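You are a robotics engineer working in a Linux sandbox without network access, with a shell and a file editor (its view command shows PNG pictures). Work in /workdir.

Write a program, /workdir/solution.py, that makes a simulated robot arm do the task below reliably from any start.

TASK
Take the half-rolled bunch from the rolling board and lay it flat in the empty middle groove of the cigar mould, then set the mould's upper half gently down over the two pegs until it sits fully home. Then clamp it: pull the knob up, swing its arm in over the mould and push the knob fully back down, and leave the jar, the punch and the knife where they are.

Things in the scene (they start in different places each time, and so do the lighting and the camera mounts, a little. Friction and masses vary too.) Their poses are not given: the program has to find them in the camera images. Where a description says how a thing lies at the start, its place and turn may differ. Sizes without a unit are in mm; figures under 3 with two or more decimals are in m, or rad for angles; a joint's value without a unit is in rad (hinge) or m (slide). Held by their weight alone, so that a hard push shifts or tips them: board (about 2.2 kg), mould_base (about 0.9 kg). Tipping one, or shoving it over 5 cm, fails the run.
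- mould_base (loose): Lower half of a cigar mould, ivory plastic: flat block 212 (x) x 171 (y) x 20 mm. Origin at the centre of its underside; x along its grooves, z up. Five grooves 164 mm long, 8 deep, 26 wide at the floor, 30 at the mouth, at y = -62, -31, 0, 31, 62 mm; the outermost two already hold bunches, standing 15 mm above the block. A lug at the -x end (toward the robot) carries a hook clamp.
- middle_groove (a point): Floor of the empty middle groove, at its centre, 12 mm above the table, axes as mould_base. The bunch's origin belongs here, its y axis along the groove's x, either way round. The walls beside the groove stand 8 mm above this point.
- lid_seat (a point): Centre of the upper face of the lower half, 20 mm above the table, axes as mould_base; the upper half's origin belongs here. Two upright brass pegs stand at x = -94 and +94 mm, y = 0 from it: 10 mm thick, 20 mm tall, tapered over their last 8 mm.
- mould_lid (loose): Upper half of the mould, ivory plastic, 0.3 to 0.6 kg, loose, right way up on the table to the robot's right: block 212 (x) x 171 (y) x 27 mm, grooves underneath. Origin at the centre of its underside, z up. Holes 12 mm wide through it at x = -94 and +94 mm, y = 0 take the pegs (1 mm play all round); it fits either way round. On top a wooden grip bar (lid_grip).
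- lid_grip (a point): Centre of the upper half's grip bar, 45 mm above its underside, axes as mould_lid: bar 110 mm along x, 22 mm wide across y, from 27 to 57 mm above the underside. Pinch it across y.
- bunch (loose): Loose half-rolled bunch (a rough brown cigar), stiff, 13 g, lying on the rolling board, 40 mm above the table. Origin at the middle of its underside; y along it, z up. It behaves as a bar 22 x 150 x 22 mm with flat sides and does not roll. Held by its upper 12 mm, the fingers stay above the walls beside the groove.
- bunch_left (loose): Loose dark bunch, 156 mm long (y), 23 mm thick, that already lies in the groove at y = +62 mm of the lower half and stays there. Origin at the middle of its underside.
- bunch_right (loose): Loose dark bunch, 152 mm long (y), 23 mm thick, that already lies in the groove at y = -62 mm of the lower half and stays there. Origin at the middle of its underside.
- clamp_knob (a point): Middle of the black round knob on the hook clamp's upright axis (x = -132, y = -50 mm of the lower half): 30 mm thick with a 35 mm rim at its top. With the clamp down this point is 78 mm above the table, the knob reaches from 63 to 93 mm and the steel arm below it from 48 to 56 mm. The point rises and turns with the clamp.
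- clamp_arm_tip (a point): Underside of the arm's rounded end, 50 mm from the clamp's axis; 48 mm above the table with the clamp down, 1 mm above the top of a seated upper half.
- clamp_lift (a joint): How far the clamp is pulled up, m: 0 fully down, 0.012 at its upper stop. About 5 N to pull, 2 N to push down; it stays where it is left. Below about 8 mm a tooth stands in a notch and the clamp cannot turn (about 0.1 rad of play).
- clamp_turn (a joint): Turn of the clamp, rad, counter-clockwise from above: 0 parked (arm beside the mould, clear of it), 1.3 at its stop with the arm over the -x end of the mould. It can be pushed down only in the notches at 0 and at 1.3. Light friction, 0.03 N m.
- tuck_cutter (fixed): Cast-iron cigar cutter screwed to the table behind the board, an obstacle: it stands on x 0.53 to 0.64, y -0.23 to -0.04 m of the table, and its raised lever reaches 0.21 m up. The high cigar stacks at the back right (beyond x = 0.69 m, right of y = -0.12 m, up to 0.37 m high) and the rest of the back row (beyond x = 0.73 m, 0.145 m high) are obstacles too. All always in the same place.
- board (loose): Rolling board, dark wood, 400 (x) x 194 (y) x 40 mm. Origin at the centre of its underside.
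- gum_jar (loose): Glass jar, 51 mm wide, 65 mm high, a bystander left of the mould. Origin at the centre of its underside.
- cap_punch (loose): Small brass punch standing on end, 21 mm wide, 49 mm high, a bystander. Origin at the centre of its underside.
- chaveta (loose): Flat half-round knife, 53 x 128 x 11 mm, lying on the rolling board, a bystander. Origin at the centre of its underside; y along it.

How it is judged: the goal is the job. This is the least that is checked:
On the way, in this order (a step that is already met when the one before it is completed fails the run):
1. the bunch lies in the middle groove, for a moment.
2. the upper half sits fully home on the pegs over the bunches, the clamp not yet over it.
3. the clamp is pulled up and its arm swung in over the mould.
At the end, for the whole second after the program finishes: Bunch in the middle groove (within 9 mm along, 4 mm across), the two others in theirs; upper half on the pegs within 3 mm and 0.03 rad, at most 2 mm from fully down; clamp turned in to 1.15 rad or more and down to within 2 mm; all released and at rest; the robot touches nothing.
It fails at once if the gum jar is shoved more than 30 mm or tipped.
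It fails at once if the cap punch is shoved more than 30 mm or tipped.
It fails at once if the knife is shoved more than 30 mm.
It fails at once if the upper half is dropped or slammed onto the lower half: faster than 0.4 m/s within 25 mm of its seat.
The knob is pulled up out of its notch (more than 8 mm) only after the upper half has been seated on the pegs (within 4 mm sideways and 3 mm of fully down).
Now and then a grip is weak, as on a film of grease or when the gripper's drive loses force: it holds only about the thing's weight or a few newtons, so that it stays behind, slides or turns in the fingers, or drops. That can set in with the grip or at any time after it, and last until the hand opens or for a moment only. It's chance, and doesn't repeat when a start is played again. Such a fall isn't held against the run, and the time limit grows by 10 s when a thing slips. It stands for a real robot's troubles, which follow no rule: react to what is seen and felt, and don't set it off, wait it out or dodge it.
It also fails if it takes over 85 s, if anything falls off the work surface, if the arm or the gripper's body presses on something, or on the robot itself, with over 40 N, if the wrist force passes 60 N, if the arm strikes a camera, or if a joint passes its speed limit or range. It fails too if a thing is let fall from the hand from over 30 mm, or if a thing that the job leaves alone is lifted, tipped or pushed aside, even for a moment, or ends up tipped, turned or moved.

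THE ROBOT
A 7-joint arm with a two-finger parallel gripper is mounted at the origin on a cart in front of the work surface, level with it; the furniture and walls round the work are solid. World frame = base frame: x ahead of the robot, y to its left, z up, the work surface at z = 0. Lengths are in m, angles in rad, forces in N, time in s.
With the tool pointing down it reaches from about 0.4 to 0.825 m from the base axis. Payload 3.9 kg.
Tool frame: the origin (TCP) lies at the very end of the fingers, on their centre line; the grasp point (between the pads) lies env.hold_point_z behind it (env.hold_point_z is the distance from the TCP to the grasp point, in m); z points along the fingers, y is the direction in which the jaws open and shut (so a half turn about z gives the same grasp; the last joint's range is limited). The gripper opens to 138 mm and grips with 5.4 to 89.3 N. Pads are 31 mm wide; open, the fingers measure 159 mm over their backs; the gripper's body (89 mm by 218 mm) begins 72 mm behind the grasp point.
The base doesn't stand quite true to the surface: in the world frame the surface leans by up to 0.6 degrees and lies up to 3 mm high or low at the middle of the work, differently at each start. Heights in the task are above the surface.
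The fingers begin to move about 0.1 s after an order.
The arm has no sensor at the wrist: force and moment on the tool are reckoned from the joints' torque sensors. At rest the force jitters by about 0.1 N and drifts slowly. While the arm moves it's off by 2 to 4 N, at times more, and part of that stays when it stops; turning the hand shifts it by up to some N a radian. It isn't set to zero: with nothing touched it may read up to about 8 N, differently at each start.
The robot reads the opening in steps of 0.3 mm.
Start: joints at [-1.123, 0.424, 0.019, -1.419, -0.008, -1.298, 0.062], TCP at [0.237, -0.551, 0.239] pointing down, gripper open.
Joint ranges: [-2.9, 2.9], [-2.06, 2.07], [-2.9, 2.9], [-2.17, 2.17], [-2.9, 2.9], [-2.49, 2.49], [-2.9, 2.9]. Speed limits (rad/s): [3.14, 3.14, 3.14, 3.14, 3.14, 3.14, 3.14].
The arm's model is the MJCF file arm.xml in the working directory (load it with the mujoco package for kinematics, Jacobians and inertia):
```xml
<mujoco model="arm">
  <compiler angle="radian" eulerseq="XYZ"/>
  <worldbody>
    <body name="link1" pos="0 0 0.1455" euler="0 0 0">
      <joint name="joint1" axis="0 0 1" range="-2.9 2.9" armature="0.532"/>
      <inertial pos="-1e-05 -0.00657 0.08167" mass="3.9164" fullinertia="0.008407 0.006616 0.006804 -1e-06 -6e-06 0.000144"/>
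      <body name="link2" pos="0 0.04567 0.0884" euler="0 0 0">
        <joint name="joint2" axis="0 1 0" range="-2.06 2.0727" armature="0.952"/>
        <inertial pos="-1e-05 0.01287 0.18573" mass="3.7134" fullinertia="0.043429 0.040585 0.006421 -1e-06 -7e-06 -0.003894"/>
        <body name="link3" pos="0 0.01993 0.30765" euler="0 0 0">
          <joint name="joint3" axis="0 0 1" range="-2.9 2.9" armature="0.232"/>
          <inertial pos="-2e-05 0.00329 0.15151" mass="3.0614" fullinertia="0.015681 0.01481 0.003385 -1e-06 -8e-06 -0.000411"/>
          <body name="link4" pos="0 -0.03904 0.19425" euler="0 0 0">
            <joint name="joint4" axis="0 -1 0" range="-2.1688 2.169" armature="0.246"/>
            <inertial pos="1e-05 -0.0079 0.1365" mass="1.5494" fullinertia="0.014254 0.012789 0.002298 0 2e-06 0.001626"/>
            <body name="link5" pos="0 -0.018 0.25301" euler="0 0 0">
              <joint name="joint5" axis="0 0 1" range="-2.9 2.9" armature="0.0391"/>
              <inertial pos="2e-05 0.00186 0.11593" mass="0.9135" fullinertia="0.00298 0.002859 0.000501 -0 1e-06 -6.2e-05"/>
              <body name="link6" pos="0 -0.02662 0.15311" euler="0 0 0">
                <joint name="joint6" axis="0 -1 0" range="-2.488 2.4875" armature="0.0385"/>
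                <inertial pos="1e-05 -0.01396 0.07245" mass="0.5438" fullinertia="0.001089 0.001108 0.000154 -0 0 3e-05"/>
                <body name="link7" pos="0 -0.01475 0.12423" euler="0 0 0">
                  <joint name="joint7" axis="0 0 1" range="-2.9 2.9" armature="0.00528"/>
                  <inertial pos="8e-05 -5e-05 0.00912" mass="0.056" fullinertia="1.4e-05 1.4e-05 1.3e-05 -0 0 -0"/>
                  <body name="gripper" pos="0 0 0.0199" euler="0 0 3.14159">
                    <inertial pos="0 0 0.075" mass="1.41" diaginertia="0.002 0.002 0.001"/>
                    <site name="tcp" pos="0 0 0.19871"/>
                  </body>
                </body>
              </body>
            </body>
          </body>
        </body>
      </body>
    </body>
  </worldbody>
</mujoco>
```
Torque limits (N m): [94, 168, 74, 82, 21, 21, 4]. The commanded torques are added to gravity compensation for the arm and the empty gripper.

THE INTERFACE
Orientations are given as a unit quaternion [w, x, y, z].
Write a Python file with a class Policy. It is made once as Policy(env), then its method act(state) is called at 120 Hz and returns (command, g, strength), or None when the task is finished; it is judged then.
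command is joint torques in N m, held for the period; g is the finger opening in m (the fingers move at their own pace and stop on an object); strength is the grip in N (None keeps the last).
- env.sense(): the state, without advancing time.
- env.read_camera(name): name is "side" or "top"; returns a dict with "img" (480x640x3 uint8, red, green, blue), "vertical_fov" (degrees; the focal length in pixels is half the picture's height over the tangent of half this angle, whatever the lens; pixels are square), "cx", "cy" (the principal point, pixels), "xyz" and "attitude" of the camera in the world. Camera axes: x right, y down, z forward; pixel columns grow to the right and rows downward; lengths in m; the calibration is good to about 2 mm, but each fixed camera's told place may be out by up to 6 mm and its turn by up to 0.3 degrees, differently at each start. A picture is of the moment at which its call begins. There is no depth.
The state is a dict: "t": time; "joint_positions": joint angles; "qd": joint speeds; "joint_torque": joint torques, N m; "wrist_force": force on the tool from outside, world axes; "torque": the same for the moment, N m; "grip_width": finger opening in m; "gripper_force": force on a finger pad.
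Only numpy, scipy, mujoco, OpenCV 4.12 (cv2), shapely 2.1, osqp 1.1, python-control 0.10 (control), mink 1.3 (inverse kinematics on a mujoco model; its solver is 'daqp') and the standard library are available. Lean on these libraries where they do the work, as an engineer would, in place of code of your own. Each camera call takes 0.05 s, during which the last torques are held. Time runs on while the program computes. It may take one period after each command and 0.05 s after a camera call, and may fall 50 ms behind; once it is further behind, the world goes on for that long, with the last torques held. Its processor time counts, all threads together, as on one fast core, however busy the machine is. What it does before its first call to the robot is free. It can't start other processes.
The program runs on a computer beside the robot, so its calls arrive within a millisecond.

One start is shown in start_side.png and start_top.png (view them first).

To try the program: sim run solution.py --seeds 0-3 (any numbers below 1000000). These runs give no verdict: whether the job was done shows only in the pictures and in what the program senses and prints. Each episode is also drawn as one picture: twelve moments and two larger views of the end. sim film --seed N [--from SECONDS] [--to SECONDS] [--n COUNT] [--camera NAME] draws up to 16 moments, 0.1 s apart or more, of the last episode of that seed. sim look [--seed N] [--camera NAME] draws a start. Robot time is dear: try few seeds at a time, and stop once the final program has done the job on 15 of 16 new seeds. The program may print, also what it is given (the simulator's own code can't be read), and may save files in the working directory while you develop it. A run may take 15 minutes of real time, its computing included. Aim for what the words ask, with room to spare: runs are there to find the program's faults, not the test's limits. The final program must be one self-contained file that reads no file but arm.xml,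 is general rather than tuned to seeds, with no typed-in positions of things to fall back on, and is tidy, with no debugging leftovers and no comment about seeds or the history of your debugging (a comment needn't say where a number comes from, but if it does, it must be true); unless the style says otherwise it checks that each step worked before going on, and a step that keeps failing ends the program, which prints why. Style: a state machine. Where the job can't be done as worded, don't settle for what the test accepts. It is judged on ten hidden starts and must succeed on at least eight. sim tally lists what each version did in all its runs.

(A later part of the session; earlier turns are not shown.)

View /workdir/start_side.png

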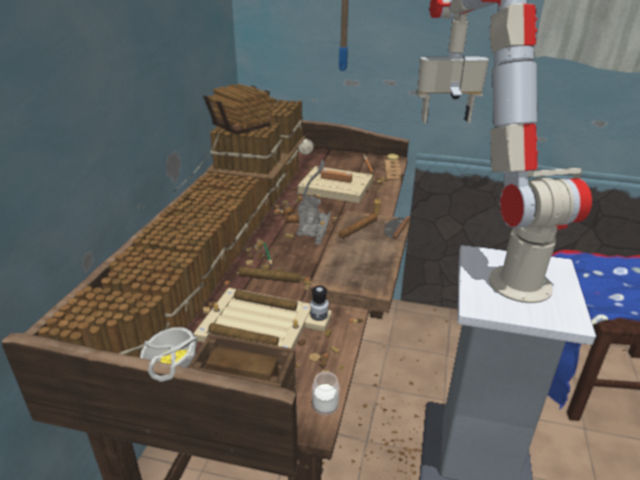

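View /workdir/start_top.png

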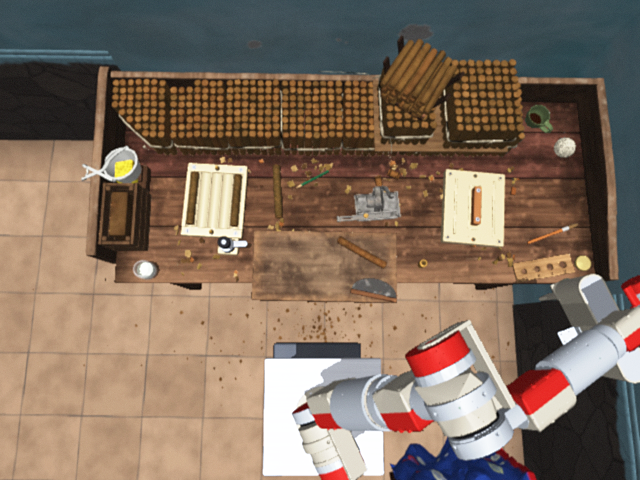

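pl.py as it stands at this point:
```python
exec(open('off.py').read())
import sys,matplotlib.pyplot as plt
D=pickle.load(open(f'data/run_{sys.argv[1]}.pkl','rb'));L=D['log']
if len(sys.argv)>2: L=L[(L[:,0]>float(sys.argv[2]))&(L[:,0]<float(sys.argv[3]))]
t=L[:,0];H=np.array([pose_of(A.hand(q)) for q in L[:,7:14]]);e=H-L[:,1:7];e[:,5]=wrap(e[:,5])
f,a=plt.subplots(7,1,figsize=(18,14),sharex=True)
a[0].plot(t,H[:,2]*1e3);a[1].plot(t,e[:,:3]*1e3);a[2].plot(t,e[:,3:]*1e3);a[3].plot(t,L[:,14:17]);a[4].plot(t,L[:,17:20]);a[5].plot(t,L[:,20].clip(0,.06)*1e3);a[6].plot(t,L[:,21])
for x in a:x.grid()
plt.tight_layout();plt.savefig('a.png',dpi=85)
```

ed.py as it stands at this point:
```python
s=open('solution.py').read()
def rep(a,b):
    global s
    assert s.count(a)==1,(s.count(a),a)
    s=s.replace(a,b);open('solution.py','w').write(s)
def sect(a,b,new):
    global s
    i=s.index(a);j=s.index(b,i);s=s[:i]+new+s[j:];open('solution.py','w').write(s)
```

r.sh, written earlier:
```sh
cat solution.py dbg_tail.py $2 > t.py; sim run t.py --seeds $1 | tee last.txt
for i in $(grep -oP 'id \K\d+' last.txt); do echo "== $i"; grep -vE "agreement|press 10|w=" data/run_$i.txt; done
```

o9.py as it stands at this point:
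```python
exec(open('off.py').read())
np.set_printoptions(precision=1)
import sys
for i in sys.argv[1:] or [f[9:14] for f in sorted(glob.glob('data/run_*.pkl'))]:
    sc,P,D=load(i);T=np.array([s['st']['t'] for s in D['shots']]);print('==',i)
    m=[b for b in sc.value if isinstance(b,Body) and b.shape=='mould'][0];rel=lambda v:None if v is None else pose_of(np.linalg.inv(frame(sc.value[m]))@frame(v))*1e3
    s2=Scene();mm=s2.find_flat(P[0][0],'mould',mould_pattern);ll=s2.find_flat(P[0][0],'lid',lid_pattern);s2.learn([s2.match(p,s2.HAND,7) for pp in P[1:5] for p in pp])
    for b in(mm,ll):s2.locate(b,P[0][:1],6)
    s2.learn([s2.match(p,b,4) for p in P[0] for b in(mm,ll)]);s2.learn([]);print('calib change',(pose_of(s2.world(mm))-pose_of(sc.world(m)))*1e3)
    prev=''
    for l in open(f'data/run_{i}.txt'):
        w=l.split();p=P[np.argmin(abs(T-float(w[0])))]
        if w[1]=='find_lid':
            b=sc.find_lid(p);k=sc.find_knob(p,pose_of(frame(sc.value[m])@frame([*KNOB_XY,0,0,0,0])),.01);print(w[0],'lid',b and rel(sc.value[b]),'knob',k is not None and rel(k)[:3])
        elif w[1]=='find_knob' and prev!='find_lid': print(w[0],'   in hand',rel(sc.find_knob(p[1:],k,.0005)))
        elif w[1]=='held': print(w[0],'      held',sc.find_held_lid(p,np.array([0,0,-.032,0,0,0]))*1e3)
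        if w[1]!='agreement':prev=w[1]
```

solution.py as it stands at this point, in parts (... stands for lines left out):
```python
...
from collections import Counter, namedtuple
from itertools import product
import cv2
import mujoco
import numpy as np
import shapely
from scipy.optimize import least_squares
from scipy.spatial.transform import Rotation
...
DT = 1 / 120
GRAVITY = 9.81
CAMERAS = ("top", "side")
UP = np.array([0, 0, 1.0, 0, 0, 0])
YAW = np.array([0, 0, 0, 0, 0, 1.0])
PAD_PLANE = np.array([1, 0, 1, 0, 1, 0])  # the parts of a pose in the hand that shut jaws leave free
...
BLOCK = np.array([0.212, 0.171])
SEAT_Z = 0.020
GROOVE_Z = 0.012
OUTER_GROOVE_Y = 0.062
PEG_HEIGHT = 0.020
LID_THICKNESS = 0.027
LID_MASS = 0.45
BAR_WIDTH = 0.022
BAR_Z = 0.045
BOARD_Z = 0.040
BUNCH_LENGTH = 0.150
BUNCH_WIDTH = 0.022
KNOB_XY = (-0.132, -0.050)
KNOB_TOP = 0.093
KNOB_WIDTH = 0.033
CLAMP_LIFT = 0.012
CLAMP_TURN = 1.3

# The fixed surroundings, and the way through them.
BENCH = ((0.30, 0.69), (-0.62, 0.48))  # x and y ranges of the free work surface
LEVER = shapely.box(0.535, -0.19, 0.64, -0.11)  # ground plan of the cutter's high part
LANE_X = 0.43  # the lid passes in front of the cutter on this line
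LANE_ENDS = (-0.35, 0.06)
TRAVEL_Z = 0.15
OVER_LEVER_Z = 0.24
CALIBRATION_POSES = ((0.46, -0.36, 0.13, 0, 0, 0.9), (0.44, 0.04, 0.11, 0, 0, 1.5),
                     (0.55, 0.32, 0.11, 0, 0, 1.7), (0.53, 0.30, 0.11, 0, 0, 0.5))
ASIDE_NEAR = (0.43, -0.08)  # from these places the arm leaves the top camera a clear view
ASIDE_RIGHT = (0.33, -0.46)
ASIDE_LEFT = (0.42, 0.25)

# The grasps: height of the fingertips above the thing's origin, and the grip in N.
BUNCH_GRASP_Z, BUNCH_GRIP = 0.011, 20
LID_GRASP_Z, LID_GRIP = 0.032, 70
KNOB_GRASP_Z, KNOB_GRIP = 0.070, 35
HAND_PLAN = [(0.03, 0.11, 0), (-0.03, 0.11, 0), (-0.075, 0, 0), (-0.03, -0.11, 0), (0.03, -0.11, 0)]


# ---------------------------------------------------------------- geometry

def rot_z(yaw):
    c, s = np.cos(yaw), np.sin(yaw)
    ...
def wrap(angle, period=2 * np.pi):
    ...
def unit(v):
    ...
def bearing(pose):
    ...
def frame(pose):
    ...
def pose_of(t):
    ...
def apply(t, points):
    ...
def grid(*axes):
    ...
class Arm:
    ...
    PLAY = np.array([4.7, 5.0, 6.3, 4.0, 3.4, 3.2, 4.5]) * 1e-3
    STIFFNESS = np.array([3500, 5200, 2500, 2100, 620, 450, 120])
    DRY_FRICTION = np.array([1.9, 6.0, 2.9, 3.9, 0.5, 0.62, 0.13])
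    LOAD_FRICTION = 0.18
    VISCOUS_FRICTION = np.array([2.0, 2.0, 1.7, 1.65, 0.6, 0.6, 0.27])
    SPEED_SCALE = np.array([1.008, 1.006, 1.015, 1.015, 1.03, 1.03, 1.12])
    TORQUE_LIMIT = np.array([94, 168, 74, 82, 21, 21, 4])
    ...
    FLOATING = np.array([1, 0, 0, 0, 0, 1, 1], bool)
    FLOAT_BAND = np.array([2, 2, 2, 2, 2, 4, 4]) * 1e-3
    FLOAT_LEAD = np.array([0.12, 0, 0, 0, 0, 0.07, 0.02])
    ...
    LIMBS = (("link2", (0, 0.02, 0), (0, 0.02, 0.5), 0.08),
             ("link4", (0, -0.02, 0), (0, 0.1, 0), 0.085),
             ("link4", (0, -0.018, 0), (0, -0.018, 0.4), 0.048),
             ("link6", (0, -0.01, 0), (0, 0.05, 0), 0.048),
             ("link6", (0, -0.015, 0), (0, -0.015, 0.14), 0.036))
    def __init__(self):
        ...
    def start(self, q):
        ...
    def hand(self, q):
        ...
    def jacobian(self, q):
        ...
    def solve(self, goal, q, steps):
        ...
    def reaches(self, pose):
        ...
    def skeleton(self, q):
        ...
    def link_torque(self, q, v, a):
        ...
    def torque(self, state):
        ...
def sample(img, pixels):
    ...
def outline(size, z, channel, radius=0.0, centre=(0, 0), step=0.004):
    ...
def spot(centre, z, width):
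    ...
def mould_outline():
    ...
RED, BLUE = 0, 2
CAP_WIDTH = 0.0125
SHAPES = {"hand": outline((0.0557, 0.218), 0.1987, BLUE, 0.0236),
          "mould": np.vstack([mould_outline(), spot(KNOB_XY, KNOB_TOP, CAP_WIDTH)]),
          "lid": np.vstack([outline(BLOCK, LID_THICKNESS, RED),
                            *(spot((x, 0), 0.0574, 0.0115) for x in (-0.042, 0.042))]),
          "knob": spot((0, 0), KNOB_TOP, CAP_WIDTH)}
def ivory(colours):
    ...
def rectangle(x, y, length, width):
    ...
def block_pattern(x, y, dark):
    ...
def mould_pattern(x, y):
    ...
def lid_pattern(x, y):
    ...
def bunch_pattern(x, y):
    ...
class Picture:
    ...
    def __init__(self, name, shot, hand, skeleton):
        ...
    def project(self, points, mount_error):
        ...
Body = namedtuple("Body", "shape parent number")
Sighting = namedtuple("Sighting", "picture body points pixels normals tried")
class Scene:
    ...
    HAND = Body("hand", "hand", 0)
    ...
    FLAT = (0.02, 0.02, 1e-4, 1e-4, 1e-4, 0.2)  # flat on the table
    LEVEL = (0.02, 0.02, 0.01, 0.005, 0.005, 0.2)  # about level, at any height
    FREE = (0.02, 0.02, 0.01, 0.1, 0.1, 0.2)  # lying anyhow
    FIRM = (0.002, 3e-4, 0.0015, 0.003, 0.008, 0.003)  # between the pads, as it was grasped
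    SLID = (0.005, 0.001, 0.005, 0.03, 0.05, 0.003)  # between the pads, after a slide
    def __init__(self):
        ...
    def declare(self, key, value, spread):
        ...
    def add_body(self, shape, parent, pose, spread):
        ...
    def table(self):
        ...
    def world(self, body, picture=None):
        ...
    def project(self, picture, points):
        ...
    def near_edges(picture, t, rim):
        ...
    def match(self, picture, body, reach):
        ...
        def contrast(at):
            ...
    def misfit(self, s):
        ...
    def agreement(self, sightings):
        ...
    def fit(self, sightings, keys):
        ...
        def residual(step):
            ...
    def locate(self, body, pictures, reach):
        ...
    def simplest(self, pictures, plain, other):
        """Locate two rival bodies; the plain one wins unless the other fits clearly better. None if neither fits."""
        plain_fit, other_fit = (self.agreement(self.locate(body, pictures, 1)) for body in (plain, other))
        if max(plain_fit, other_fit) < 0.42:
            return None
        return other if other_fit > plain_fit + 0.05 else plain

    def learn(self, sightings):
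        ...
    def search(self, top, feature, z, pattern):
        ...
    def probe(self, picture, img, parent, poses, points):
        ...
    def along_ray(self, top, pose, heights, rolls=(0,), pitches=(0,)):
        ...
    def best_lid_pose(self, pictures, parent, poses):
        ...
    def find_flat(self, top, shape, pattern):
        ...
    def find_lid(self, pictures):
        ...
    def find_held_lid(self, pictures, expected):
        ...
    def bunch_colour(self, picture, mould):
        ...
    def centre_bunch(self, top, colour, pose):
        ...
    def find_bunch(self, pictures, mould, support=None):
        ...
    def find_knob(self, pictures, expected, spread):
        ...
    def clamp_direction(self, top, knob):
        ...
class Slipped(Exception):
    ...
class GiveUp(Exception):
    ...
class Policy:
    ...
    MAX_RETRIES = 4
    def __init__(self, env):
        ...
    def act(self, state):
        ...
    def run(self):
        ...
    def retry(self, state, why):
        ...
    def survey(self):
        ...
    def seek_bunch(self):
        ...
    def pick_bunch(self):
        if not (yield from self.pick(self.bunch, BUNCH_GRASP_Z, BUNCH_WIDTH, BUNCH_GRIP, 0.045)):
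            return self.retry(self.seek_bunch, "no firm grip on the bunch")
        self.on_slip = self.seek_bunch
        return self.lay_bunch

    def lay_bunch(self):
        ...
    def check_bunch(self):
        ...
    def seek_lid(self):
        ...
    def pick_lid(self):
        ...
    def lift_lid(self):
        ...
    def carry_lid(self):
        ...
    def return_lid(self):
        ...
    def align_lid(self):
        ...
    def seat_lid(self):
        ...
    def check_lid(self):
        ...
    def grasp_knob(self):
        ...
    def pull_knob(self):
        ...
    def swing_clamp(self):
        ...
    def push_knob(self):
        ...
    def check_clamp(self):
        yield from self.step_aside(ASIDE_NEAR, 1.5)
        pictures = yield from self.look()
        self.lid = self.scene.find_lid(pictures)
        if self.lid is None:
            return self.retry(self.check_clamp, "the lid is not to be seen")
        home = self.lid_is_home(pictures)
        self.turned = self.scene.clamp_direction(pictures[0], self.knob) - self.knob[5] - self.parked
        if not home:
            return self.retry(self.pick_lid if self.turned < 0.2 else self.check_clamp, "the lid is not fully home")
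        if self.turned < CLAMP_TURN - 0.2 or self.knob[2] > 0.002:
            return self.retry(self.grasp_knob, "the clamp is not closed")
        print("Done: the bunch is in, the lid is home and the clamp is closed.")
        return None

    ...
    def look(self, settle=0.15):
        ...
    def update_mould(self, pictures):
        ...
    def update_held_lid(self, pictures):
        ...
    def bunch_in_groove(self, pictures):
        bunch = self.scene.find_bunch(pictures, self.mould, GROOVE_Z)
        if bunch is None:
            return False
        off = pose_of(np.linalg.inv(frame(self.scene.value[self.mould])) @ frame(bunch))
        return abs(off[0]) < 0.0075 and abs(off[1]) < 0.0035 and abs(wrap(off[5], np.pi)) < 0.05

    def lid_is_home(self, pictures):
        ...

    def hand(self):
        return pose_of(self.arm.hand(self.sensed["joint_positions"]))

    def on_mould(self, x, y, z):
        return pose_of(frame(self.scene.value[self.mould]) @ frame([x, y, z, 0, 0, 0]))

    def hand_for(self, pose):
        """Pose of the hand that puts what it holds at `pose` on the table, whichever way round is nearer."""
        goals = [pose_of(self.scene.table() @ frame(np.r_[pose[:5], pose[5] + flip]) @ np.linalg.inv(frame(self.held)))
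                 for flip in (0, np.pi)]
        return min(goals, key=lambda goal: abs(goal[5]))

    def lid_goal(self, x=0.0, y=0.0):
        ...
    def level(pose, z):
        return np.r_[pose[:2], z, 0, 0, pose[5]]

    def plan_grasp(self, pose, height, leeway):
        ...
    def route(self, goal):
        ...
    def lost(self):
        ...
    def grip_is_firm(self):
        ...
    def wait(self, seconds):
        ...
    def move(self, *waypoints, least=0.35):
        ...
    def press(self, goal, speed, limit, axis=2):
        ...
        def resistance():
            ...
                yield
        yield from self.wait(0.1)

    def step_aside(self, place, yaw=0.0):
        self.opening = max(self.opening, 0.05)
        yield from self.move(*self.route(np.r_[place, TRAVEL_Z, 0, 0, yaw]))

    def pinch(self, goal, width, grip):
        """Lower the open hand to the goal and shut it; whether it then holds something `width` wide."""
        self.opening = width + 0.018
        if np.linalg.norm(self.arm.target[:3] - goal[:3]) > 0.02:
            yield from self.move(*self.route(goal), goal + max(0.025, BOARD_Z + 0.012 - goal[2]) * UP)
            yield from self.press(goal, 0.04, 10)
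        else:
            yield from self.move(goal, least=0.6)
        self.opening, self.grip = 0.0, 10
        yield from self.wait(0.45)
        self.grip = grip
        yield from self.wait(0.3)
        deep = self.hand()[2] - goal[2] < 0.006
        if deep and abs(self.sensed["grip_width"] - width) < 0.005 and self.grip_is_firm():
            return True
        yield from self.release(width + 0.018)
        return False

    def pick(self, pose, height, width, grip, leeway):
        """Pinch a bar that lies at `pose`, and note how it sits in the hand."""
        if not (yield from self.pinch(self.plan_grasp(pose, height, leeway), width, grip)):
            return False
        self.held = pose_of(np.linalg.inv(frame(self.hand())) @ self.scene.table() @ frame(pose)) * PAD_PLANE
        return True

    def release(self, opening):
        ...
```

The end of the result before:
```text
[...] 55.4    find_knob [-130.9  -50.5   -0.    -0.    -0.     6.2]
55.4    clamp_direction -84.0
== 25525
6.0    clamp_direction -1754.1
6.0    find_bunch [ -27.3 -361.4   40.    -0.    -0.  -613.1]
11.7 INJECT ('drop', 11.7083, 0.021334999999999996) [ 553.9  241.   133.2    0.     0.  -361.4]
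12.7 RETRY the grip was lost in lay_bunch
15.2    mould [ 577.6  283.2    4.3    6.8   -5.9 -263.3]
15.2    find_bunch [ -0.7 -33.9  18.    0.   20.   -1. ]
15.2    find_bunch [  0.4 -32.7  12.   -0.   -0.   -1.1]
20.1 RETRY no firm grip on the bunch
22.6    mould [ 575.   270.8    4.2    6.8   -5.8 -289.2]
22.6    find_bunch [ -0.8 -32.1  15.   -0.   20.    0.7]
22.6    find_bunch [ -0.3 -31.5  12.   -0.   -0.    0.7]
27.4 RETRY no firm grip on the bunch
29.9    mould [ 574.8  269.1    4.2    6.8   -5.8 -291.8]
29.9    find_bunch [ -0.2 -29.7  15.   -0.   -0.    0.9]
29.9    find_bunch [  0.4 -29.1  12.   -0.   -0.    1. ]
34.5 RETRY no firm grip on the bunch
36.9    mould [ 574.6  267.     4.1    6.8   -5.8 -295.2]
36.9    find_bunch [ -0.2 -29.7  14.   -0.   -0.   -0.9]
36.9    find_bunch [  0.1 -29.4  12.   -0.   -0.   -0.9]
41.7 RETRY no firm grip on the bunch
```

```bash
cd /workdir; grep "press 10" data/run_25525.txt; python pl.py 25525 17 28; sim film --seed 1 --from 26.2 --to 34.5 --n 12
```

View /workdir/a.png

View /workdir/pics/film_21_1.png

```text
9.2    press 10 [ 0.9  0.7 -0.1  1.  -2.1 -0.8] [-0.5  0.4  0.3  0.5  1.1 -0. ]
18.9    press 10 [-0.1 -0.3  6.  -0.5  0.2  2.6] [ 2.  -0.2  2.1 -1.  -2.3 -0.4]
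26.2    press 10 [ 0.3 -0.   9.  -0.3 -1.3  3.8] [-0.1  0.1  1.8 -1.3  0.7  0.4]
33.3    press 10 [ 1.2  1.   9.2  1.7 -5.2  2.9] [ 2.3  0.6  3.9  0.1 -2.  -0.7]
40.5    press 10 [ 0.2  0.1  9.9 -0.1 -1.4  3.8] [ 0.7  0.8  1.   0.6 -0.   0.1]
picture: /workdir/pics/part_0_1.png
```

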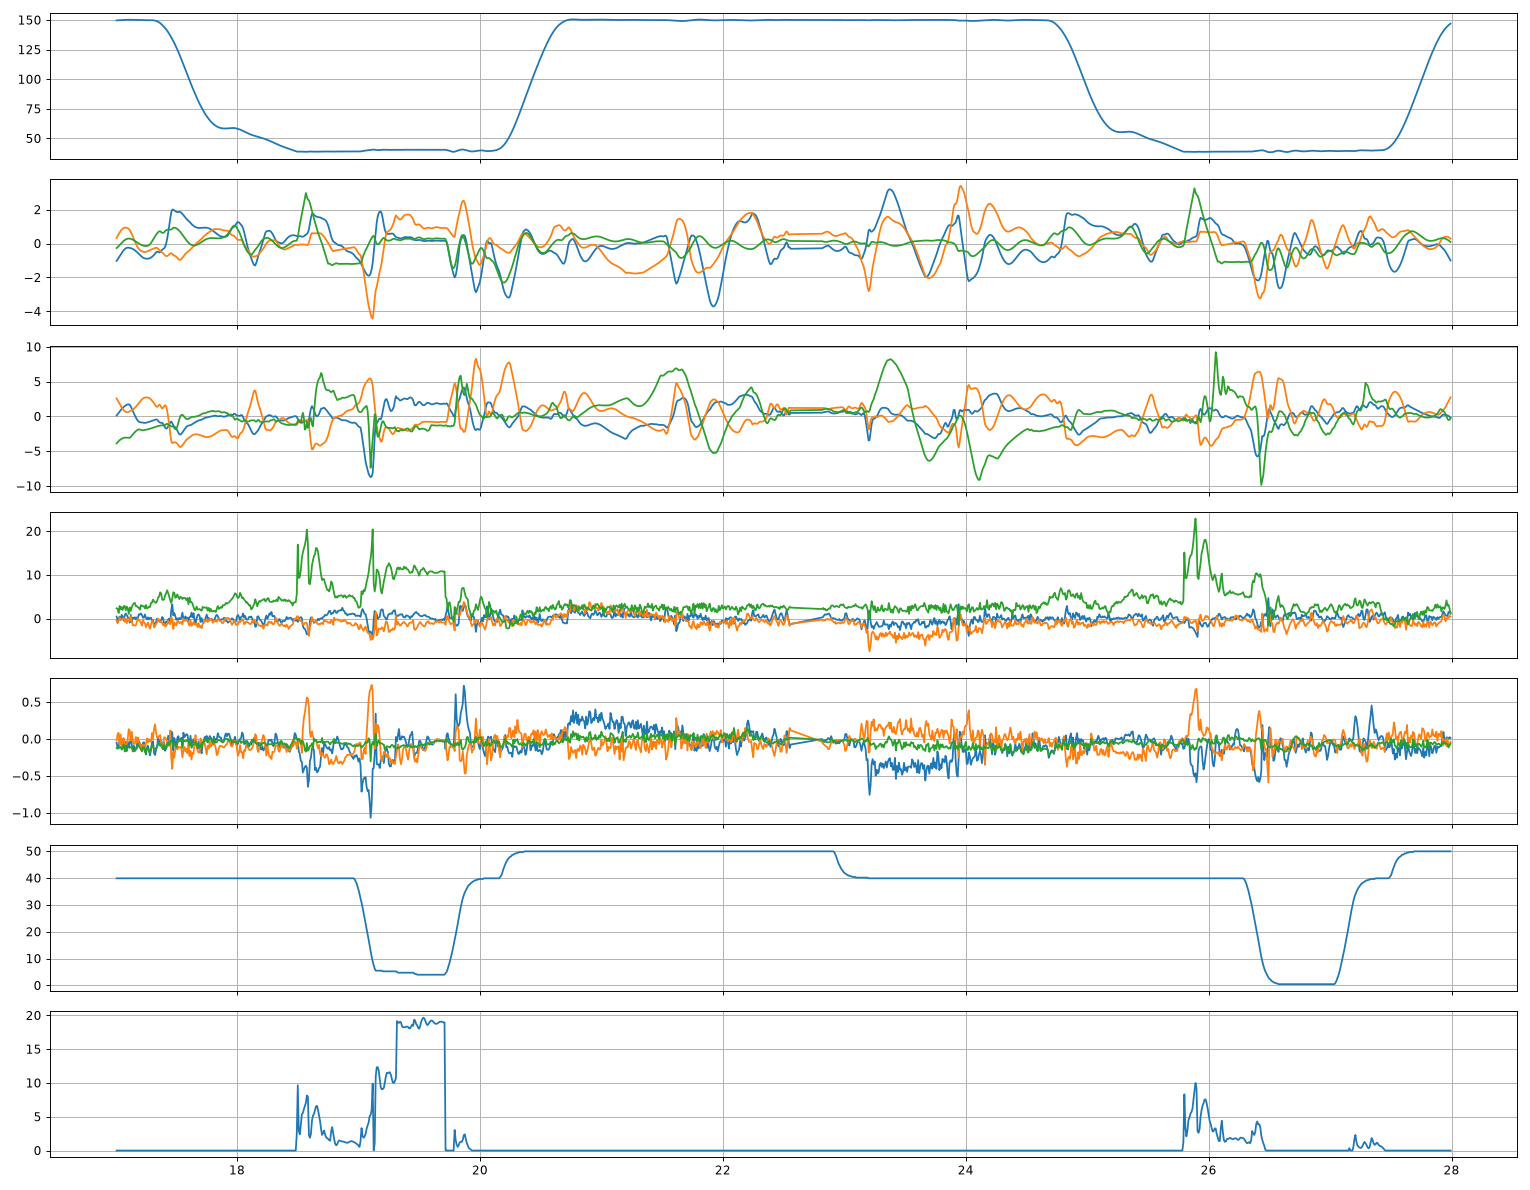

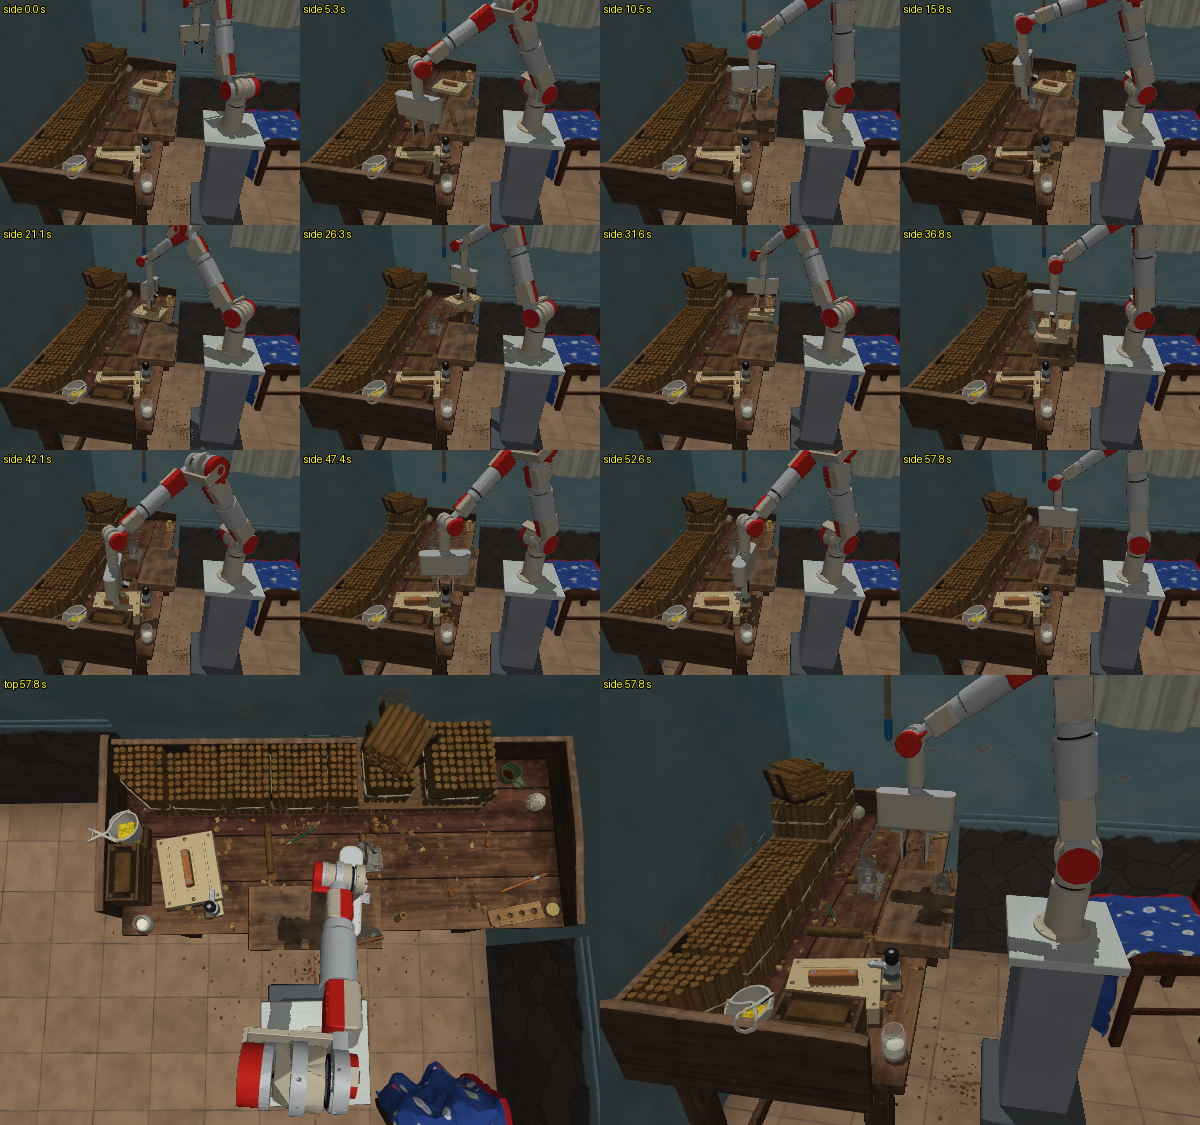

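```bash
cd /workdir; python - <<'E'
from ed import *
sect('    def pinch(','        self.held = pose_of(','''    def lower_onto(self, goal, sidesteps):
        """Lower the open hand to the goal, trying each sidestep until the fingers get down; whether they do."""
        if np.linalg.norm(self.arm.target[:3] - goal[:3]) < 0.02:
            yield from self.move(goal, least=0.6)
            return True
        goals = [goal + np.r_[frame(goal)[:3, 1] * sidestep, 0, 0, 0] for sidestep in sidesteps]
        yield from self.move(*self.route(goals[0]), goals[0] + max(0.025, BOARD_Z + 0.012 - goal[2]) * UP)
        for number, aim in enumerate(goals):
            if number:
                rise = self.hand()[2] + 0.006 - goal[2]
                yield from self.move(goals[number - 1] + rise * UP, aim + rise * UP)
            yield from self.press(aim, 0.04 if len(goals) == 1 else 0.02, 10)
            if self.hand()[2] - goal[2] < 0.005:
                return True
        return False

    def pinch(self, goal, width, grip, sidesteps=(0,)):
        """Take the hand to the goal and shut it; whether it then firmly holds something `width` wide."""
        self.opening = width + 2 * JAW_CLEARANCE
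        if not (yield from self.lower_onto(goal, sidesteps)):
            return False
        aside = (self.arm.target - goal) * [1, 1, 0, 0, 0, 0]
        if any(sidesteps):  # centre the hand while closing, so that the nearer finger stays put
            for _ in range(60):
                self.arm.target = self.arm.target - aside / 60
                self.opening -= 2 * np.linalg.norm(aside) / 60
                yield
        self.opening, self.grip = 0.0, 10
        yield from self.wait(0.45)
        self.grip = grip
        yield from self.wait(0.3)
        if abs(self.sensed["grip_width"] - width) < 0.005 and self.grip_is_firm():
            return True
        yield from self.release(width + 2 * JAW_CLEARANCE)
        return False

    def pick(self, pose, height, width, grip, leeway, sidesteps=(0,)):
        """Pinch a bar that lies at `pose`, and note how it sits in the hand."""
        if not (yield from self.pinch(self.plan_grasp(pose, height, leeway), width, grip, sidesteps)):
            return False
''')
rep('''        if not (yield from self.pick(self.bunch, BUNCH_GRASP_Z, BUNCH_WIDTH, BUNCH_GRIP, 0.045)):
''','''        x, y, z, _, _, yaw = self.from_mould(self.bunch)
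        sidesteps = (0,)
        if abs(x) < 0.05 and abs(abs(y) - OUTER_GROOVE_Y / 2) < 0.008 and abs(wrap(yaw, np.pi)) < 0.15:
            # Fallen into a neighbouring groove: one finger must find the gap beside the dark bunch.
            sidesteps = -np.sign(y) * (JAW_CLEARANCE - np.array([0.5, -0.7, 1.7, -1.9, 2.9]) * 1e-3)
            if z < SEAT_Z:
                self.bunch[2] = GROOVE_Z + 0.001
        if not (yield from self.pick(self.bunch, BUNCH_GRASP_Z, BUNCH_WIDTH, BUNCH_GRIP, 0.045, sidesteps)):
''')
rep("off = pose_of(np.linalg.inv(frame(self.scene.value[self.mould])) @ frame(bunch))","off = self.from_mould(bunch)")
rep('''    def hand_for(''','''    def from_mould(self, pose):
        return pose_of(np.linalg.inv(frame(self.scene.value[self.mould])) @ frame(pose))

    def hand_for(''')
rep("HAND_PLAN = ","JAW_CLEARANCE = 0.009\n\n# Ground plan of the gripper's body with the bracket on its side.\nHAND_PLAN = ")
rep("plain_fit + 0.05","plain_fit + 0.08")
E
python o9.py 23719 25525| grep -v "in hand"| head -32; bash r.sh 7 inj.py;  grep "press 10" data/run_25525.txt
```

```text
== 23719
calib change [ 0.2 -0.   0.  -0.  -0.3 -0.2]
29.3       held [ -0.9   0.2 -32.    0.6  -4.    0.3]
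32.7       held [ -1.1  -0.2 -32.2   1.6  -1.6   0.2]
34.8       held [ -0.7  -0.1 -33.6   0.2  -2.4  -0.2]
35.6       held [ -0.9   0.4 -33.2  -0.7  -2.3  -1.9]
41.0 lid [-0.2  0.4 20.7  5.  -6.1  4.5] knob [-132.   -50.2    0.2]
55.4 lid [ 0.7  0.7 20.8  6.1 -5.2  6.3] knob [-130.8  -50.5    0. ]
== 25525
calib change [ 0.1 -0.   0.   0.2 -0.1  0.1]
seed 7: ran (65.68 s, 1.68 s of it while the program computed)
  peaks (forces smoothed over 0.04 s; joint_speed as a share of its limit): {'wrist_N': 16.97, 'joint_speed': 0.75}
  printed:
    12.7 s: the grip was lost in lay_bunch; going to seek_bunch.
    53.8 s: the clamp is not closed; going to grasp_knob.
    Done: the bunch is in, the lid is home and the clamp is closed.
    id 25525 t=64.4
seed 7 drawn, picture: /workdir/pics/film_22_7.png
1 run
== 25525
6.1    clamp_direction -1754.1
6.1    find_bunch [ -27.3 -361.4   40.    -0.    -0.  -613.2]
11.8 INJECT ('drop', 11.7583, 0.021334999999999996) [ 553.9  241.   133.2    0.     0.  -361.7]
12.7 RETRY the grip was lost in lay_bunch
15.2    mould [ 577.6  283.3    4.3    6.7   -5.9 -263.7]
15.2    find_bunch [ -0.  -30.1  15.   -0.   -0.   -0.9]
15.2    find_bunch [  0.5 -29.5  12.   -0.   -0.   -0.9]
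24.4    press 6 [-0.1 -0.2  7.  -0.2  0.5 -1.4] [-0.9  0.4  0.7 -0.1  1.9  0.7]
27.4    mould [ 576.8  281.6    4.3    6.7   -5.9 -267.6]
27.4    find_bunch [-0.1  1.7 12.  -0.  -0.   3. ]
31.1    held [ -0.6   0.  -31.4   0.    1.    0. ] [ -0.9   0.3 -31.7   0.6   0.3   2.2]
34.2    mould [ 576.8  281.7    4.3    6.7   -5.9 -267.7]
34.2    held [ -0.9   0.3 -31.7   0.6   0.3   2.2] [ -1.9  -0.  -32.2   1.5   3.1   1.8]
36.4    held [ -1.9  -0.  -32.2   1.5   3.1   1.8] [ -1.5   0.1 -32.6   1.7  -0.8   1.9]
37.3    held [ -1.5   0.1 -32.6   1.7  -0.8   1.9] [ -1.6   0.3 -32.2   0.9  -1.3   1.2]
40.2    press 13 [-0.1 -0.   8.  -0.2 -0.   0.3] [ 0.6 -0.5  3.3 -0.7 -2.7 -0.3]
42.9    find_lid [-0.6  0.  20.3 -0.7 -2.6 -0.5]
42.9    find_knob [-131.6  -50.2    0.3   -0.    -0.    -0.5]
47.7    find_knob [-131.6  -50.6   10.3   -0.    -0.    -0.5]
48.3 INJECT ('loose', 48.2917, 0.033382999999999996) [ 436.2  267.6   84.4    6.7   -5.9 1997.2]
50.3    press 0.15 [-0.6 -0.5  0.  -1.2  1.5  3. ] [-0.9 -1.4 -0.  -1.3  1.   0.5]
51.5    press 13 [ 0.8  0.8 13.4  1.6 -2.5  2.3] [ 1.7  3.   3.9  5.  -3.5 -0.6]
53.8    find_lid [ 0.7  0.9 20.4 -0.6 -2.4 -4.6]
53.8    find_knob [-130.3  -49.     7.1   -0.    -0.    -4.6]
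53.8    clamp_direction -909.5
53.8 RETRY the clamp is not closed
58.5    find_knob [-130.2  -49.6   10.2   -0.    -0.    -4.6]
60.0    press 0.15 [ -0.2  -0.6  -0.2  -0.9   1.1 -29. ] [-0.4  0.1  0.5 -0.2  1.2 -0.5]
61.6    press 13 [ 0.8  0.5  5.7  1.5 -2.2 -0.4] [ 1.7  0.6  4.5  1.4 -2.3 -0.4]
63.9    find_lid [ 1.5  1.9 20.3 -0.5 -2.4  1.3]
63.9    find_knob [-129.4  -48.4    0.2   -0.    -0.     1.3]
63.9    clamp_direction -444.1
9.3    press 10 [ 0.9  0.1 -0.1  0.7 -2.2 -1. ] [-0.8  0.1  0.4  0.3  1.3  0.2]
19.5    press 10 [-0.1  0.2  0.4 -0.3  0.4  0.4] [ 0.5 -0.  -1.6 -0.5  0.8 -0.2]
29.7    press 10 [ 0.4  0.2  0.   0.2 -0.7  0.6] [-1.   0.1  0.2 -0.5  1.1  0.6]
45.9    press 10 [ 0.2  0.2 -0.   0.2 -0.5  0.7] [ 0.5 -0.2  1.2 -0.1 -0.5 -0.2]
56.7    press 10 [ 0.3  0.  -0.   0.  -0.6  0.3] [ 0.4  1.   1.3  1.2 -0.4 -0.8]
```

```bash
cd /workdir; python - <<'E'
from ed import *
rep('''        return np.r_[pose[:2], z, 0, 0, pose[5]]''','''        """The upright travelling pose at height z over a pose."""
        return np.array([max(pose[0], NEAREST_X), pose[1], z, 0, 0, pose[5]])''')
rep("TRAVEL_Z = 0.15\n","NEAREST_X = 0.37  # travelling any nearer to the base would fold the elbow to its stop\nTRAVEL_Z = 0.15\n")
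rep("ASIDE_RIGHT = (0.33, -0.46)","ASIDE_RIGHT = (0.37, -0.48)")
rep('''        self.turned = self.scene.clamp_direction(pictures[0], self.knob) - self.knob[5] - self.parked
''','''        direction = self.scene.clamp_direction(pictures[0], self.knob) - self.knob[5]
        self.turned = np.clip(direction - self.parked, 0, CLAMP_TURN)
''')
rep("CLAMP_TURN - 0.2 or","CLAMP_TURN - 0.14 or")
E
cat > o10.py <<'E'
exec(open('off.py').read())
for f in sorted(glob.glob('data/run_*.pkl')):
    L=pickle.load(open(f,'rb'))['log'];v=abs(np.diff(L[:,7:14],axis=0)/np.diff(L[:,0])[:,None]);print(v.max(0).round(2),L[v[:,6].argmax(),0],abs(L[:,7:14]).max(0).round(2))
E
python o10.py; python -m pyflakes solution.py; awk 'length>120' solution.py; sed -n '/^class Slipped/,/# Seeing/p' solution.py
```

```text
[1.83 0.61 0.21 0.94 0.22 0.86 2.31] 31.05 [1.12 0.68 0.03 2.04 0.02 1.33 2.33]
[1.41 0.55 0.29 0.91 0.22 0.86 2.3 ] 22.4917 [1.12 0.67 0.03 2.08 0.02 1.32 2.27]
[1.45 0.58 0.18 0.92 0.17 0.86 2.24] 31.4417 [1.12 0.75 0.04 2.03 0.03 1.4  2.36]
[1.77 0.73 0.18 1.04 0.3  0.77 2.24] 36.1417 [1.13 0.82 0.03 2.11 0.02 1.3  2.35]
[1.78 0.64 0.29 0.95 0.3  0.87 2.37] 26.375 [1.12 0.69 0.04 2.04 0.02 1.34 2.5 ]
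[1.36 0.54 0.27 0.92 0.29 0.88 2.4 ] 16.9 [1.12 0.77 0.04 2.12 0.02 1.43 2.37]
[1.35 0.54 0.16 0.91 0.12 0.81 2.23] 31.6 [1.13 0.75 0.03 2.06 0.03 1.38 2.37]
[1.43 0.66 0.25 1.06 0.37 0.82 2.27] 7.35 [1.13 0.74 0.03 2.08 0.14 1.38 2.38]
class Slipped(Exception):
    """The thing that was held is no longer between the fingers."""


class GiveUp(Exception):
    """The job cannot go on."""


class Policy:
    """State machine. A state is a generator that yields once a period and returns the next state."""

    MAX_RETRIES = 4

    def __init__(self, env):
        self.env, self.arm, self.scene = env, Arm(), Scene()
        self.sensed = self.wrench = self.side_eye = None
        self.opening, self.grip = 0.05, BUNCH_GRIP
        self.resting = False
        self.on_slip = None  # state to go to if what is held gets lost
        self.retries = Counter()
        self.mould = self.lid = self.lid_at_start = None  # bodies of the scene
        self.bunch = self.knob = None  # poses on the table
        self.held = None  # pose in the hand of what it holds
        self.parked = None  # direction of the parked clamp arm, on the mould
        self.turned = 0.0
        self.machine = self.run()

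    def act(self, state):
        wrench = np.r_[state["wrist_force"], state["torque"]]
        if self.sensed is None:
            self.arm.start(state["joint_positions"])
            self.wrench = wrench
        self.sensed, looking, self.resting = state, self.resting, False
        self.wrench = self.wrench + 0.2 * (wrench - self.wrench)
        try:
            next(self.machine)
        except StopIteration:
            return None
        if looking:
            state = self.env.sense()
        torque = self.arm.rest_torque if self.resting else self.arm.torque(state)
        return torque, self.opening, self.grip

    def run(self):
        state = self.survey
        while state is not None:
            try:
                state = yield from state()
            except Slipped:
                state = self.retry(self.on_slip, f"the grip was lost in {state.__name__}")
                self.on_slip, self.arm.payload = None, 0.0
            except GiveUp as why:
                print(f"Stopped in {state.__name__}: {why}.")
                state = None
        yield from self.wait(0.2)

    def retry(self, state, why):
        """The state to go back to after a failed step, or None if that has been tried too often."""
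        self.retries[state] += 1
        if self.retries[state] > self.MAX_RETRIES:
            print(f"Stopped: {why}, and {state.__name__} has been tried too often.")
            return None
        print(f"{self.sensed['t']:.1f} s: {why}; going to {state.__name__}.")
        return state

    # States: finding everything.

    def survey(self):
        """Find the things, and calibrate the cameras by showing them the hand."""
        scene = self.scene
        first = yield from self.look(0)
        self.mould = scene.find_flat(first[0], "mould", mould_pattern)
        self.lid = self.lid_at_start = scene.find_flat(first[0], "lid", lid_pattern)
        if self.mould is None or self.lid is None:
            return self.retry(self.survey, "a half of the mould is not to be seen")
        shown = []
        for pose in CALIBRATION_POSES:
            yield from self.move(pose)
            shown += yield from self.look(0.1)
        scene.learn([scene.match(picture, scene.HAND, 7) for picture in shown])
        for body in (self.mould, self.lid):
            scene.locate(body, first[:1], 6)
        scene.learn([scene.match(picture, body, 4) for picture in first for body in (self.mould, self.lid)])
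        scene.learn([])
        if scene.agreement(scene.sightings) < 0.5:
            raise GiveUp("the cameras do not agree with the robot")
        self.knob = self.on_mould(*KNOB_XY, 0)
        self.parked = scene.clamp_direction(first[0], self.knob) - self.knob[5]
        self.bunch = scene.find_bunch(first, self.mould, BOARD_Z)
        return self.seek_bunch if self.bunch is None else self.pick_bunch

    # States: the bunch.

    def seek_bunch(self):
        yield from self.step_aside(ASIDE_RIGHT)
        pictures = yield from self.look()
        self.update_mould(pictures)
        self.bunch = self.scene.find_bunch(pictures, self.mould)
        if self.bunch is None:
            return self.retry(self.seek_bunch, "the bunch is not to be seen")
        return self.pick_lid if self.bunch_in_groove(pictures) else self.pick_bunch

    def pick_bunch(self):
        x, y, z, _, _, yaw = self.from_mould(self.bunch)
        sidesteps = (0,)
        if abs(x) < 0.05 and abs(abs(y) - OUTER_GROOVE_Y / 2) < 0.008 and abs(wrap(yaw, np.pi)) < 0.15:
            # Fallen into a neighbouring groove: one finger must find the gap beside the dark bunch.
            sidesteps = -np.sign(y) * (JAW_CLEARANCE - np.array([0.5, -0.7, 1.7, -1.9, 2.9]) * 1e-3)
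            if z < SEAT_Z:
                self.bunch[2] = GROOVE_Z + 0.001
        if not (yield from self.pick(self.bunch, BUNCH_GRASP_Z, BUNCH_WIDTH, BUNCH_GRIP, 0.045, sidesteps)):
            return self.retry(self.seek_bunch, "no firm grip on the bunch")
        self.on_slip = self.seek_bunch
        return self.lay_bunch

    def lay_bunch(self):
        goal = self.hand_for(self.on_mould(0, 0, GROOVE_Z))
        path = [self.level(self.arm.target, TRAVEL_Z)]
        if LEVER.distance(shapely.Point(path[0][:2])) < 0.13:
            path.append(np.r_[min(path[0][0], LANE_X), 0.02, path[0][2:]])
        yield from self.move(*path, self.level(goal, TRAVEL_Z - 0.02), goal + 0.03 * UP, least=0.7)
        yield from self.press(goal - 0.006 * UP, 0.02, 6)
        if self.hand()[2] - goal[2] > 0.012:  # it has tipped in the fingers: press it level
            yield from self.press(goal - 0.006 * UP, 0.02, 10)
        yield from self.release(BUNCH_WIDTH + 0.014)
        return self.check_bunch

    def check_bunch(self):
        above_lid = self.plan_grasp(self.scene.value[self.lid], LID_GRASP_Z, 0)
        yield from self.move(*self.route(above_lid))
        pictures = yield from self.look()
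        self.update_mould(pictures)
        if self.bunch_in_groove(pictures):
            return self.pick_lid
        return self.retry(self.seek_bunch, "the bunch is not in the middle groove")

    # States: the lid.

    def seek_lid(self):
        yield from self.step_aside(ASIDE_LEFT if self.arm.target[1] < -0.12 else ASIDE_RIGHT)
        pictures = yield from self.look()
        self.lid = self.scene.find_lid(pictures)
        if self.lid is None:
            return self.retry(self.seek_lid, "the lid is not to be seen")
        return self.grasp_knob if self.lid_is_home(pictures) else self.pick_lid

    def pick_lid(self):
        if not (yield from self.pick(self.scene.value[self.lid], LID_GRASP_Z, BAR_WIDTH, LID_GRIP, 0.015)):
            return self.retry(self.seek_lid, "no firm grip on the lid")
        self.on_slip, self.arm.payload = self.seek_lid, LID_MASS
        return self.lift_lid

    def lift_lid(self):
        """Raise the lid a little; if it stays behind or slides, set it down and take a new grip."""
        start, grasped = self.arm.target, self.held
        yield from self.move(start + 0.015 * UP, least=0.45)
        self.update_held_lid((yield from self.look()))
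        if grasped[2] - self.held[2] < 0.005 and abs(grasped[4] - self.held[4]) < 0.06 and self.grip_is_firm():
            return self.carry_lid
        yield from self.press(start, 0.02, 10)
        yield from self.release(BAR_WIDTH + 0.02)
        first_time = self.retries[self.pick_lid] == 0
        return self.retry(self.pick_lid if first_time else self.seek_lid, "the lid slides in the fingers")

    def carry_lid(self):
        """Carry the lid past the cutter, then look at it and at the open mould."""
        start = self.arm.target
        path = [start + 0.02 * UP, self.level(start, TRAVEL_Z)]
        yaw = start[5]
        if start[1] < LANE_ENDS[0] + 0.08:
            yaw = np.copysign(np.pi / 2, yaw + 0.4)
            path += [(LANE_X, min(start[1], LANE_ENDS[0]), TRAVEL_Z, 0, 0, start[5]),
                     (LANE_X, LANE_ENDS[0], TRAVEL_Z, 0, 0, yaw)]
        yield from self.move(*path, (LANE_X, LANE_ENDS[1], TRAVEL_Z, 0, 0, yaw))
        pictures = yield from self.look()
        self.update_mould(pictures)
        self.update_held_lid(pictures)
        if start[1] > LANE_ENDS[1] and not self.bunch_in_groove(pictures):
            return self.retry(self.return_lid, "the lid has knocked the bunch out of its groove")
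        return self.align_lid

    def return_lid(self):
        """Put the lid back where it was found."""
        self.lid = self.lid_at_start
        goal = self.hand_for(self.scene.value[self.lid])
        yaw = np.copysign(np.pi / 2, self.arm.target[5])
        yield from self.move(*((LANE_X, y, TRAVEL_Z, 0, 0, yaw) for y in LANE_ENDS[::-1]),
                             (LANE_X, min(goal[1], LANE_ENDS[0]), TRAVEL_Z, 0, 0, goal[5]),
                             self.level(goal, TRAVEL_Z), goal + 0.015 * UP)
        yield from self.press(goal - 0.005 * UP, 0.02, 8)
        yield from self.release(BAR_WIDTH + 0.03)
        return self.seek_bunch

    def align_lid(self):
        """Bring the lid's holes just over the pegs."""
        goal = self.lid_goal()
        above = goal + (KNOB_TOP - SEAT_Z + 0.025) * UP
        away_from_clamp = np.r_[rot_z(self.scene.value[self.mould][5])[:, 0] * 0.005, 0, 0, 0]
        yield from self.move(above + away_from_clamp)
        self.update_held_lid((yield from self.look()))
        yield from self.move(self.lid_goal() + (PEG_HEIGHT + 0.012) * UP)
        return self.seat_lid

    def seat_lid(self):
        """Lower the lid by feel; where a peg stops it, try a little to each side."""
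        hover = (PEG_HEIGHT + 0.006) * UP
        for nudge in ((0, 0), (0, 0), (1, 0), (-1, 0), (0, 1), (0, -1)):
            self.update_held_lid((yield from self.look()))
            goal = self.lid_goal(*0.003 * np.array(nudge))
            yield from self.move(goal + hover)
            yield from self.press(goal - 0.008 * UP, 0.016, 13)
            if self.hand()[2] - goal[2] < 0.004:
                break
            yield from self.move(goal + hover)
        else:
            yield from self.press(self.lid_goal(), 0.016, 8)
        yield from self.release(BAR_WIDTH + 0.03)
        return self.check_lid

    def check_lid(self):
        yield from self.step_aside(ASIDE_NEAR, 1.0)
        pictures = yield from self.look()
        self.lid = self.scene.find_lid(pictures)
        if self.lid is None:
            return self.retry(self.seek_lid, "the lid is not to be seen")
        if self.lid_is_home(pictures):
            return self.grasp_knob
        return self.retry(self.pick_lid, "the lid is not fully home")

    # States: the clamp.

    def grasp_knob(self):
        """Pinch the knob so that the side camera sees its cap between the fingers."""
        goal = pose_of(self.scene.table() @ frame(self.knob + KNOB_GRASP_Z * UP))
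        goal[5] = bearing(self.side_eye - goal[:3])
        if not (yield from self.pinch(goal, KNOB_WIDTH, KNOB_GRIP)):
            return self.retry(self.check_clamp, "no firm grip on the knob")
        self.on_slip = self.check_clamp
        return self.pull_knob

    def pull_knob(self):
        """Pull by distance, not against the stop, which would lift the mould."""
        wanted, enough = CLAMP_LIFT - 0.0007, CLAMP_LIFT - 0.003
        for _ in range(2):
            before = self.knob[2]
            yield from self.move(self.arm.target + max(wanted - before, 0) * UP, least=0.9)
            pictures = yield from self.look()
            knob = self.scene.find_knob(pictures[1:], self.knob, 0.0005)
            if knob is not None:
                self.knob[2] = knob[2]
            if self.knob[2] > enough:
                return self.swing_clamp
            if self.knob[2] - before < 0.004:
                break
        yield from self.release(KNOB_WIDTH + 0.025)
        return self.retry(self.check_clamp if knob is None else self.grasp_knob, "the knob was not seen to come up")

    def swing_clamp(self):
        """Turn most of the way, then feel for the stop."""
        goal = self.arm.target + (CLAMP_TURN - self.turned) * YAW
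        yield from self.move(goal - 0.05 * YAW, least=1.3 * (CLAMP_TURN - self.turned))
        yield from self.press(goal + 0.04 * YAW, 0.15, 0.15, axis=5)
        return self.push_knob

    def push_knob(self):
        yield from self.press(self.arm.target - (CLAMP_LIFT + 0.005) * UP, 0.012, 13)
        yield from self.release(KNOB_WIDTH + 0.025)
        return self.check_clamp

    def check_clamp(self):
        yield from self.step_aside(ASIDE_NEAR, 1.5)
        pictures = yield from self.look()
        self.lid = self.scene.find_lid(pictures)
        if self.lid is None:
            return self.retry(self.check_clamp, "the lid is not to be seen")
        home = self.lid_is_home(pictures)
        direction = self.scene.clamp_direction(pictures[0], self.knob) - self.knob[5]
        self.turned = np.clip(direction - self.parked, 0, CLAMP_TURN)
        if not home:
            return self.retry(self.pick_lid if self.turned < 0.2 else self.check_clamp, "the lid is not fully home")
        if self.turned < CLAMP_TURN - 0.14 or self.knob[2] > 0.002:
            return self.retry(self.grasp_knob, "the clamp is not closed")
        print("Done: the bunch is in, the lid is home and the clamp is closed.")
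        return None

    # Seeing.
```

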